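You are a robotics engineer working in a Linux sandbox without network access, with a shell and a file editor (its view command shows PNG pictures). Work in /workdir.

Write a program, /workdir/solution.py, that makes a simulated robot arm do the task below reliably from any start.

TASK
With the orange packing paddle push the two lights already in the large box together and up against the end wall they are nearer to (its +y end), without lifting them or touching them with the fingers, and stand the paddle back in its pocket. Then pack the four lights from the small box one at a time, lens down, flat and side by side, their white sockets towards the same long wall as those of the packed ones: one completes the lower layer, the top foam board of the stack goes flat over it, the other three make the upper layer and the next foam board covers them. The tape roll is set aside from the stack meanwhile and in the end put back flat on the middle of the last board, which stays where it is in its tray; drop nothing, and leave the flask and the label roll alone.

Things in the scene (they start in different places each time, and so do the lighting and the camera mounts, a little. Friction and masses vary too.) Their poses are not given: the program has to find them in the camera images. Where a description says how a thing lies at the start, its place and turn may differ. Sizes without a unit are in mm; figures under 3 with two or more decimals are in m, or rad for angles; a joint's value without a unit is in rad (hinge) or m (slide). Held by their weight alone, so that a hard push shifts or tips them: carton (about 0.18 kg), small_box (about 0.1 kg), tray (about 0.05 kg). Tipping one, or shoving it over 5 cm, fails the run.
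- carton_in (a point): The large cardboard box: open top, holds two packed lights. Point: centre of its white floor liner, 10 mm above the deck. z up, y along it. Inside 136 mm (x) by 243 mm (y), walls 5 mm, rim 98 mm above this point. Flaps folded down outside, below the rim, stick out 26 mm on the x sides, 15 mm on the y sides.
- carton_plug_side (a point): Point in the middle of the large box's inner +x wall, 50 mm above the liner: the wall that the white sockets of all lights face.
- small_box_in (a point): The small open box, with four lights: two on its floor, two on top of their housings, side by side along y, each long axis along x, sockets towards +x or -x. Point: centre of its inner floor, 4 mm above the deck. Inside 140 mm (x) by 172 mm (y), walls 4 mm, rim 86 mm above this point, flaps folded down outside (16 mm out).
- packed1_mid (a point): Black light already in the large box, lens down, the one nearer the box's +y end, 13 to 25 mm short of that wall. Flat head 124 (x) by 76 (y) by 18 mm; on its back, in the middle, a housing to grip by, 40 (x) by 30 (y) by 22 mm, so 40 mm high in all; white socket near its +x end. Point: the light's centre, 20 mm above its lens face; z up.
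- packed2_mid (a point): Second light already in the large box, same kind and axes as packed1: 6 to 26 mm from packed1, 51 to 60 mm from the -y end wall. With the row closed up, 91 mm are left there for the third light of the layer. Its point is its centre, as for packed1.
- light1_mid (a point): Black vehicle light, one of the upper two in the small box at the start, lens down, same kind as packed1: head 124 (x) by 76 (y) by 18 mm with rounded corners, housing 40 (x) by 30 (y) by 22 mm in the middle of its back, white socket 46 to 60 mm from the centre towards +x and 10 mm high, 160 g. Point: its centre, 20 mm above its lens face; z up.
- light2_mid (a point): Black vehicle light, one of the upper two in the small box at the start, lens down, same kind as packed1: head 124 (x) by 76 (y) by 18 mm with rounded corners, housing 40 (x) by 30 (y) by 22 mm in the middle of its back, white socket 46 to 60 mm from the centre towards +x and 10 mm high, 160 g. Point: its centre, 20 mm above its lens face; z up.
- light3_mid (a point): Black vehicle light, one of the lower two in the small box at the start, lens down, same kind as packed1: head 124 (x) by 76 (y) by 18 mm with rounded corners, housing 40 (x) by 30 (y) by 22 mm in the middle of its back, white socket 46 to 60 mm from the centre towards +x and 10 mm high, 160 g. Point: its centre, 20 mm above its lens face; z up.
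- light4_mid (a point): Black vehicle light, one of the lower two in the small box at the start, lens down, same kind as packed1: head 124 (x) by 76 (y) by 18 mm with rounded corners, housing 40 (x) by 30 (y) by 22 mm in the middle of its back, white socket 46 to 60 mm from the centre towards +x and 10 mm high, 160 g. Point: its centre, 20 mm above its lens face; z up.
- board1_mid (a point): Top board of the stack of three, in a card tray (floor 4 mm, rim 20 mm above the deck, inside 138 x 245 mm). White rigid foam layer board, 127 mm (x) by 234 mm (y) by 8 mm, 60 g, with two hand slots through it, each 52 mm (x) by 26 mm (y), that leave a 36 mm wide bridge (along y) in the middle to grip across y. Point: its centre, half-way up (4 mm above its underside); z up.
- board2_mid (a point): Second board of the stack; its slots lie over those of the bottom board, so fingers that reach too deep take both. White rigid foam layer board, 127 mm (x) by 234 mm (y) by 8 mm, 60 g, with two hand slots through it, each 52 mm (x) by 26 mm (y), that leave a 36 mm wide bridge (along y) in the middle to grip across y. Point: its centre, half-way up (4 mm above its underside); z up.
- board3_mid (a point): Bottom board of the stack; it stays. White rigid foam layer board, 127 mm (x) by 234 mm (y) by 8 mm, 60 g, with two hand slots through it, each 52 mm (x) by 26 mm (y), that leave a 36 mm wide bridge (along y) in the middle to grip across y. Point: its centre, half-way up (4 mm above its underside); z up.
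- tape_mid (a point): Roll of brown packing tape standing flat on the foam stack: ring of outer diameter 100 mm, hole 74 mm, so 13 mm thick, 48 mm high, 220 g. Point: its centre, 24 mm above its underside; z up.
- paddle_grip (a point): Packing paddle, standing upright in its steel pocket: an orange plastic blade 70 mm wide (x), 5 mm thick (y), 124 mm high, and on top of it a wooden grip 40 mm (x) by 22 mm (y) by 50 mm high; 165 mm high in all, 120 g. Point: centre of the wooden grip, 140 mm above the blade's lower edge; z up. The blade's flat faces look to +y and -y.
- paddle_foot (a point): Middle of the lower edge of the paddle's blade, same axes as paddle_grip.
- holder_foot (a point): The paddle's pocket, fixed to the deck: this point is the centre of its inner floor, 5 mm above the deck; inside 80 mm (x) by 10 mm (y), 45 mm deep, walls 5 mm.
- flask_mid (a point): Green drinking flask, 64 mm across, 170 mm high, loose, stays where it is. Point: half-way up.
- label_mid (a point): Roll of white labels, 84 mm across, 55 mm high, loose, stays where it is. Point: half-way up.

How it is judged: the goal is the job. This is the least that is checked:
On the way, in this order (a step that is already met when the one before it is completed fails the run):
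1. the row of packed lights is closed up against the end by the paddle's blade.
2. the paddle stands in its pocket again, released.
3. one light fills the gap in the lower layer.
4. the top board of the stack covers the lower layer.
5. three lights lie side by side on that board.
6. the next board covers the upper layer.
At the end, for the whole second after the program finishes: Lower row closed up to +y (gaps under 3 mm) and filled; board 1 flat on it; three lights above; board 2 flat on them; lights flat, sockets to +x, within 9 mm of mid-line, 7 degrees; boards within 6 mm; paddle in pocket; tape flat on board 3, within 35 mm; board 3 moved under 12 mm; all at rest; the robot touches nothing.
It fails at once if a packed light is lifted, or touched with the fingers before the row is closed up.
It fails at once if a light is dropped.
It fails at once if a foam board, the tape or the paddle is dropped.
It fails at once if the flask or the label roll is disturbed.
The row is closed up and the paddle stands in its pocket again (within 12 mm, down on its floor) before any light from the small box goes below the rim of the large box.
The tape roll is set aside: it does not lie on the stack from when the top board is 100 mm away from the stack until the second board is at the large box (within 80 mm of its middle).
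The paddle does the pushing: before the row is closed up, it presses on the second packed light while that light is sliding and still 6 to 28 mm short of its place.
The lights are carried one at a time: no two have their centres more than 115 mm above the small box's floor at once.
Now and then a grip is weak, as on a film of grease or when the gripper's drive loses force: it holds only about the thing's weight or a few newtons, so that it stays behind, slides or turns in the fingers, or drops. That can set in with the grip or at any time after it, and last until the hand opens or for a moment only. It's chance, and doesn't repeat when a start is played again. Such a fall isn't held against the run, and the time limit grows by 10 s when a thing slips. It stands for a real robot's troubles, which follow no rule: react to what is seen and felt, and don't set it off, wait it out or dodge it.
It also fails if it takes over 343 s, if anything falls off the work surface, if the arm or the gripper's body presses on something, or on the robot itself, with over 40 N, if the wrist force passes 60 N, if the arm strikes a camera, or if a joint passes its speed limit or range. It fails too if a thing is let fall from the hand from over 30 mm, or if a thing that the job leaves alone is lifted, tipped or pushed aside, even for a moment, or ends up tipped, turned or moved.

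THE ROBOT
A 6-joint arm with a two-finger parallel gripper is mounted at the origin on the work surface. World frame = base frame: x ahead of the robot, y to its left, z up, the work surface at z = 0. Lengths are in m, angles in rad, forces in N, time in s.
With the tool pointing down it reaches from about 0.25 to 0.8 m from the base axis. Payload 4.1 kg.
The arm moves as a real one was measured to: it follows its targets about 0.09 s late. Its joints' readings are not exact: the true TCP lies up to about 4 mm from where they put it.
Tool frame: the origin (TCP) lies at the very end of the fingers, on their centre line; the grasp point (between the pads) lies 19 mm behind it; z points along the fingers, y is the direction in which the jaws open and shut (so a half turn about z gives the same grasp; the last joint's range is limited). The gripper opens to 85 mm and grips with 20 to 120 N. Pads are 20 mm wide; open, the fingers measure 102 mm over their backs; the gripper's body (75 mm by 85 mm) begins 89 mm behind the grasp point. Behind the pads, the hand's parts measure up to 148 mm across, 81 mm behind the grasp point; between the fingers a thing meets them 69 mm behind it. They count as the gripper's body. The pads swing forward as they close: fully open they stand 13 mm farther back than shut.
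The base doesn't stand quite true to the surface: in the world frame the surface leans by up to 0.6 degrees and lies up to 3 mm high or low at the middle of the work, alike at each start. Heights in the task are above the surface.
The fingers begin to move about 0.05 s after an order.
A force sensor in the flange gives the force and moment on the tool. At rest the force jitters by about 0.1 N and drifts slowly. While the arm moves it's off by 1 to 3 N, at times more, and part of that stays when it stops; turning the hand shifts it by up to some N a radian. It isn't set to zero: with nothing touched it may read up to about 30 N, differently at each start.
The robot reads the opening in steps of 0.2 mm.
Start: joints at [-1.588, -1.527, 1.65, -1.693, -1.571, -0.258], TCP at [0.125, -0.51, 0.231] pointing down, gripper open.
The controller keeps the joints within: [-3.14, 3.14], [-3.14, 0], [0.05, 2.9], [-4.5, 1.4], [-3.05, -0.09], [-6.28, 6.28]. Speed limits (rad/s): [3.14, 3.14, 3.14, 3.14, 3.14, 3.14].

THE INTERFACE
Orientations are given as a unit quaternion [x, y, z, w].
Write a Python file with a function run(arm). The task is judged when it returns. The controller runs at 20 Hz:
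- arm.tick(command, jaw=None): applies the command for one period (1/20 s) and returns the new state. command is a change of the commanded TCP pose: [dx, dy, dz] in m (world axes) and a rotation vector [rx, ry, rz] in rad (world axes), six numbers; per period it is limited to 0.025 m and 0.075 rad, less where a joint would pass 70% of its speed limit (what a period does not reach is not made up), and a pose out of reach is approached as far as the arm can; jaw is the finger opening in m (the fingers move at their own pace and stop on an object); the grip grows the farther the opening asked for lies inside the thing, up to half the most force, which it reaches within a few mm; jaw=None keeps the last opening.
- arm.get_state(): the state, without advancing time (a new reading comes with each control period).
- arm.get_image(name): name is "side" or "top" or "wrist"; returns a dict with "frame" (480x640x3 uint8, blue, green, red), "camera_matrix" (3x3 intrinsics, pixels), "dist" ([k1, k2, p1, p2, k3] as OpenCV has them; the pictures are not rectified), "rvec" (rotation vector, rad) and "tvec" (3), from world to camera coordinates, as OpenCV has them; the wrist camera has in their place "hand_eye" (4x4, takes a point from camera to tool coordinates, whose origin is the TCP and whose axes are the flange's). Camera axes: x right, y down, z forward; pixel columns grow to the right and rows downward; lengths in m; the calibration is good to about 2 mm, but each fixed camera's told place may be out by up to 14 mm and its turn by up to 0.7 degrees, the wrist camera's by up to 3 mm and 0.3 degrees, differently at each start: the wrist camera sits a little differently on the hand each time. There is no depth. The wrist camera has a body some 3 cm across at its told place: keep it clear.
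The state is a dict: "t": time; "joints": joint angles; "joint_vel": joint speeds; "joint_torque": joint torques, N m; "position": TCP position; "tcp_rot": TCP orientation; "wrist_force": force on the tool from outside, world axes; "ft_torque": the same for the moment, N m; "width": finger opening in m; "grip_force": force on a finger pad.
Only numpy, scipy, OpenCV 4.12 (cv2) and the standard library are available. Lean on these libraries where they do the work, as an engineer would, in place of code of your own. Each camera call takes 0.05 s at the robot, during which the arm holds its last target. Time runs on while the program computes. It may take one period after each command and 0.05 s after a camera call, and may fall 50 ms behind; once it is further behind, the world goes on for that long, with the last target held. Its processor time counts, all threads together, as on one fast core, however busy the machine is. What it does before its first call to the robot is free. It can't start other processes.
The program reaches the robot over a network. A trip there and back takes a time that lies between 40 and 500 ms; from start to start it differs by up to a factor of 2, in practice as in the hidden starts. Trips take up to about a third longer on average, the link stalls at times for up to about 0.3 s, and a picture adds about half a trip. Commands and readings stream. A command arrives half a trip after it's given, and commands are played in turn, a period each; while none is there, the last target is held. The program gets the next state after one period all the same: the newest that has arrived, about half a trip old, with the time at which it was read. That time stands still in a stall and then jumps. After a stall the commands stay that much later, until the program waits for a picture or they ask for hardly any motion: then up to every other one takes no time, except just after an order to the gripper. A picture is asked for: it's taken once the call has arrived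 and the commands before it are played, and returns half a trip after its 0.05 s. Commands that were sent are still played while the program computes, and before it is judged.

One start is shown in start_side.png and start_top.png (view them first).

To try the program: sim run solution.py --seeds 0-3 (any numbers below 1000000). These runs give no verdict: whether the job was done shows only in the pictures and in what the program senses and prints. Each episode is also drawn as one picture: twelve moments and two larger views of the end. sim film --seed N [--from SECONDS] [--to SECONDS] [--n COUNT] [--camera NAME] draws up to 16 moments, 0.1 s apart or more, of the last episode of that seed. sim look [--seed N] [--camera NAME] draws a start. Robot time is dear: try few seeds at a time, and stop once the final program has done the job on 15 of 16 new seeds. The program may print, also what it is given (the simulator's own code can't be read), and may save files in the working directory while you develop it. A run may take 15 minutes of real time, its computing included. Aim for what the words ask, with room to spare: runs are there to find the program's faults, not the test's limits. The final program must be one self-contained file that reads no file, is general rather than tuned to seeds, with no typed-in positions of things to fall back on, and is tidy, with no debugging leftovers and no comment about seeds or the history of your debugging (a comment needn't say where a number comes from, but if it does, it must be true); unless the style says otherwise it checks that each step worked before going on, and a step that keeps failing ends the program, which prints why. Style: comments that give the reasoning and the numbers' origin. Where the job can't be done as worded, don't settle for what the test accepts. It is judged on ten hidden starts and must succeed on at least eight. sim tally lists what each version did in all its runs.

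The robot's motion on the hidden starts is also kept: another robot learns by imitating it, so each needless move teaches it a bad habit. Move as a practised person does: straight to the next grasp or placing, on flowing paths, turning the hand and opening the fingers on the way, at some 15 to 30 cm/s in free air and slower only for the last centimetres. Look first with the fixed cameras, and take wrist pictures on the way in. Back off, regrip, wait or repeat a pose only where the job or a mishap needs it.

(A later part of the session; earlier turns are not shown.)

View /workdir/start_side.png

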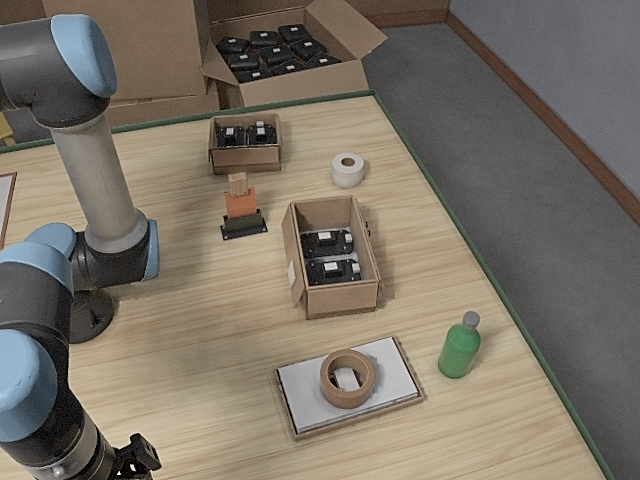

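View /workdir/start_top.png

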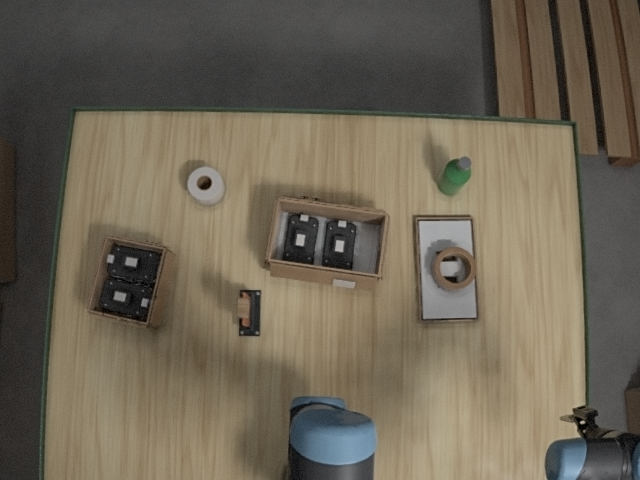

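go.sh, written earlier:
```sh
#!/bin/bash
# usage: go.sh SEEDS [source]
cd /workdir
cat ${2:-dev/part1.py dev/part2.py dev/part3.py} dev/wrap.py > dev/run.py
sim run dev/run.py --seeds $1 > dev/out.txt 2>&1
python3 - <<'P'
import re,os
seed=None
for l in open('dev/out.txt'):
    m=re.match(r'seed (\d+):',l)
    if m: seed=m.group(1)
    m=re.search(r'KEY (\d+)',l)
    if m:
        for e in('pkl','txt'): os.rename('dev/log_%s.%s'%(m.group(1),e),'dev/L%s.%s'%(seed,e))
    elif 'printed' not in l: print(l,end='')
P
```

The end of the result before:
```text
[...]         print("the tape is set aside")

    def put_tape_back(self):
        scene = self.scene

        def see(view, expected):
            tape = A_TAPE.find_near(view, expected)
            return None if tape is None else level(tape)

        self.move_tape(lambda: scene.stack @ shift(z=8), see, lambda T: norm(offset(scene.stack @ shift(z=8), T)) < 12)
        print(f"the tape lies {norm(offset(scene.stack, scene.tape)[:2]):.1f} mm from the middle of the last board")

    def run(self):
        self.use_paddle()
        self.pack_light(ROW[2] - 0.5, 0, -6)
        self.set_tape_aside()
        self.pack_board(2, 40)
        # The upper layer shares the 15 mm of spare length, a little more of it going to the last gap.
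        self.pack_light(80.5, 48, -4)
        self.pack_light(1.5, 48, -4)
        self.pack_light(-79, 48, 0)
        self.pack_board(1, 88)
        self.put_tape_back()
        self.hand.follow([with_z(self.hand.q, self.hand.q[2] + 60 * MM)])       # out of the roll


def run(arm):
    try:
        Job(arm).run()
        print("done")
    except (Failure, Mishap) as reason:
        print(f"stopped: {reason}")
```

```bash
cd /workdir && sim run solution.py --seeds 204-207
```

```bash
cd /workdir && sim film --seed 201 --from 39 --to 48 --n 16 --camera wrist
```

```text
seed 204: ran (83.64 s, 0.48 s of it while the program computed)
  peaks (forces smoothed over 0.04 s; joint_speed as a share of its limit): {'wrist_N': 5.85, 'joint_speed': 0.53}
  printed:
    gaps in the row: 16.0 and 18.1 mm
    gaps in the row: 0.1 and -0.1 mm
    the paddle stands in its pocket
    the light has moved 5 mm and turned 0 degrees in the fingers
    setting the light down to grip it afresh
    the light has moved 5 mm and turned 1 degrees in the fingers
    setting the light down to grip it afresh
    the light lies 0.6 mm and 0.2 degrees from its place
    the tape is set aside
    the board lies 0.6 mm and 0.0 degrees from its place
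    the light lies 0.3 mm and 0.4 degrees from its place
    the light lies 1.1 mm and 0.3 degrees from its place
    the light lies 0.3 mm and 0.0 degrees from its place
    the board lies 1.5 mm and 0.1 degrees from its place
    the tape lies 1.3 mm from the middle of the last board
    done
seed 205: ran (82.96 s, 0.32 s of it while the program computed)
  peaks (forces smoothed over 0.04 s; joint_speed as a share of its limit): {'wrist_N': 5.89, 'joint_speed': 0.51}
  printed:
    gaps in the row: 19.4 and 16.0 mm
    gaps in the row: 0.1 and -0.1 mm
    the paddle stands in its pocket
    the light lies 0.9 mm and 0.4 degrees from its place
    the tape is set aside
    the board lies 0.9 mm and 0.0 degrees from its place
    the light lies 0.4 mm and 0.1 degrees from its place
    the light lies 1.0 mm and 0.0 degrees from its place
    the light lies 0.4 mm and 0.3 degrees from its place
    the board lies 1.2 mm and 0.1 degrees from its place
    the tape lies 1.8 mm from the middle of the last board
    done
seed 206: ran (90.09 s, 0.5 s of it while the program computed)
  peaks (forces smoothed over 0.04 s; joint_speed as a share of its limit): {'wrist_N': 12.63, 'joint_speed': 0.5}
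  printed:
    the paddle has moved 1 mm and turned 0 degrees in the fingers
    setting the paddle down to grip it afresh
    gaps in the row: 20.8 and 12.5 mm
    gaps in the row: 0.3 and -0.0 mm
    the paddle stands in its pocket
    the light lies 0.8 mm and 0.1 degrees from its place
    the tape is set aside
    the board lies 1.1 mm and 0.0 degrees from its place
    the light lies 1.2 mm and 0.1 degrees from its place
    the light lies 1.8 mm and 0.0 degrees from its place
    the light lies 0.7 mm and 0.2 degrees from its place
    the board has moved 3 mm and turned 0 degrees in the fingers
    setting the board down to grip it afresh
    the board has moved 1 mm and turned 0 degrees in the fingers
    setting the board down to grip it afresh
    the board lies 0.9 mm and 0.0 degrees from its place
    the tape lies 0.8 mm from the middle of the last board
    done
seed 207: ran (82.96 s, 0.54 s of it while the program computed)
  peaks (forces smoothed over 0.04 s; joint_speed as a share of its limit): {'wrist_N': 9.53, 'joint_speed': 0.47}
  printed:
    gaps in the row: 19.4 and 14.0 mm
    gaps in the row: 0.0 and -0.0 mm
    the paddle stands in its pocket
    the light lies 0.8 mm and 0.0 degrees from its place
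    the tape is set aside
    the board lies 1.2 mm and 0.1 degrees from its place
    the light lies 0.3 mm and 0.4 degrees from its place
    the light lies 0.6 mm and 0.1 degrees from its place
    the light lies 1.0 mm and 0.1 degrees from its place
    the board has moved 4 mm and turned 1 degrees in the fingers
    the board has moved 1 mm and turned 0 degrees in the fingers
    the board lies 0.3 mm and 0.0 degrees from its place
    the tape lies 1.2 mm from the middle of the last board
    done
seed 204 drawn, picture: /workdir/pics/film_108_204.png
seed 205 drawn, picture: /workdir/pics/film_108_205.png
seed 206 drawn, picture: /workdir/pics/film_108_206.png
seed 207 drawn, picture: /workdir/pics/film_108_207.png
4 run
```

```text
picture: /workdir/pics/part_4_201.png
```

View /workdir/pics/part_4_201.png

```bash
cd /workdir && cat dev/go.sh; cat dev/tk.py; grep -c "afresh" dev/L*.txt; grep -B1 -A2 "afresh" dev/L1[2-5].txt dev/L117.txt dev/L121.txt | head -80
```

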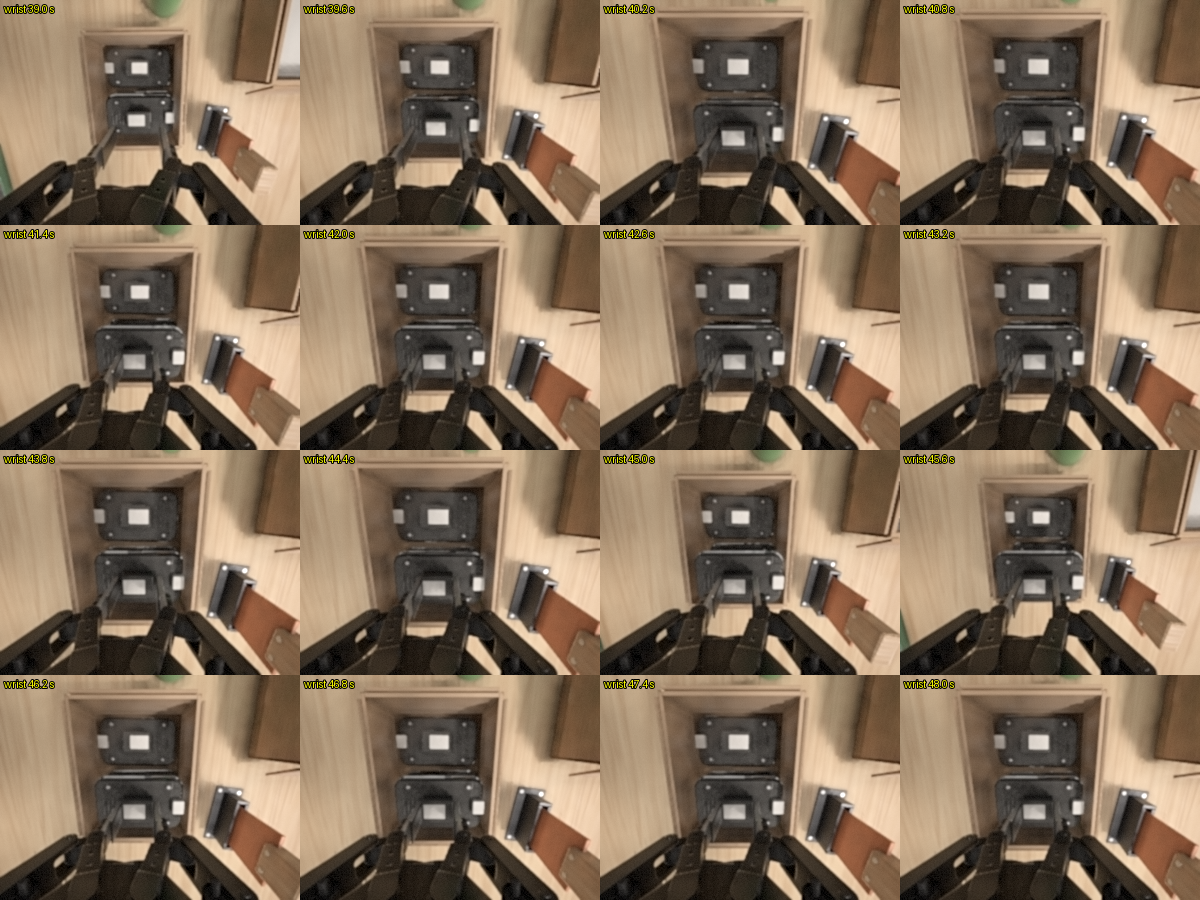

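```text
#!/bin/bash
# usage: go.sh SEEDS [source]
cd /workdir
cat solution.py $2 dev/wrap.py > dev/run.py
sim run dev/run.py --seeds $1 > dev/out.txt 2>&1
python3 - <<'P'
import re,os
seed=None
for l in open('dev/out.txt'):
    m=re.match(r'seed (\d+):',l)
    if m: seed=m.group(1)
    m=re.search(r'KEY (\d+)',l)
    if m:
        for e in('pkl','txt'): os.rename('dev/log_%s.%s'%(m.group(1),e),'dev/L%s.%s'%(seed,e))
    elif 'printed' not in l: print(l,end='')
P
import pickle,numpy as np,sys
from scipy.spatial.transform import Rotation as R
np.set_printoptions(precision=1,suppress=True,linewidth=200)
L=pickle.load(open(f'dev/L{sys.argv[1]}.pkl','rb'))
for c,j,s in L['ticks'][::int(sys.argv[4]) if len(sys.argv)>4 else 1]:
    if float(sys.argv[2])<s['t']<float(sys.argv[3]):
        M=R.from_quat(s['tcp_rot']).as_matrix()
        print('%.2f'%s['t'],s['position']*1e3,'%.0f'%np.degrees(np.arctan2(M[1,0],M[0,0])),M.T@s['wrist_force'],np.round(M.T@s['ft_torque']*100).astype(int),'j%.1f w%.1f g%.1f'%(j*1e3,s['width']*1e3,s['grip_force']))
dev/L0.txt:0
dev/L1.txt:0
dev/L10.txt:0
dev/L11.txt:0
dev/L117.txt:2
dev/L12.txt:0
dev/L121.txt:0
dev/L13.txt:0
dev/L14.txt:0
dev/L15.txt:1
dev/L16.txt:1
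dev/L17.txt:1
dev/L18.txt:0
dev/L19.txt:1
dev/L2.txt:0
dev/L20.txt:0
dev/L21.txt:1
dev/L22.txt:0
dev/L23.txt:0
dev/L24.txt:1
dev/L25.txt:2
dev/L26.txt:2
dev/L27.txt:2
dev/L28.txt:3
dev/L29.txt:0
dev/L3.txt:0
dev/L4.txt:0
dev/L5.txt:0
dev/L6.txt:0
dev/L15.txt-  59.9 #22 the light has moved 2 mm and turned 1 degrees in the fingers
dev/L15.txt:  59.9 #22 setting the light down to grip it afresh
dev/L15.txt-  65.4 #24 light: [ 0.1 -0.6 -0.4] mm and -0.1 degrees from its place, tilt 0.0
dev/L15.txt-  74.6 #27 board: [ 0.3 -0.4  0.5] mm and -0.1 degrees from its place, tilt 0.0
--
dev/L117.txt-   6.2 #3 the paddle has moved 4 mm and turned 1 degrees in the fingers
dev/L117.txt:   6.2 #3 setting the paddle down to grip it afresh
dev/L117.txt-  11.8 #4 gaps in the row: 17.3 and 19.6 mm
dev/L117.txt-  11.9 #4 INJECT ('paddle', 1) [ 0.569 -0.177  0.229]
--
dev/L117.txt-  12.6 #5 gaps in the row: 17.2 and 19.5 mm
dev/L117.txt:  12.6 #5 setting the paddle down to grip it afresh
dev/L117.txt-  17.4 #6 the paddle has moved 9 mm and turned 5 degrees in the fingers
dev/L117.txt-  17.5 #6 gaps in the row: 0.0 and -0.1 mm
```

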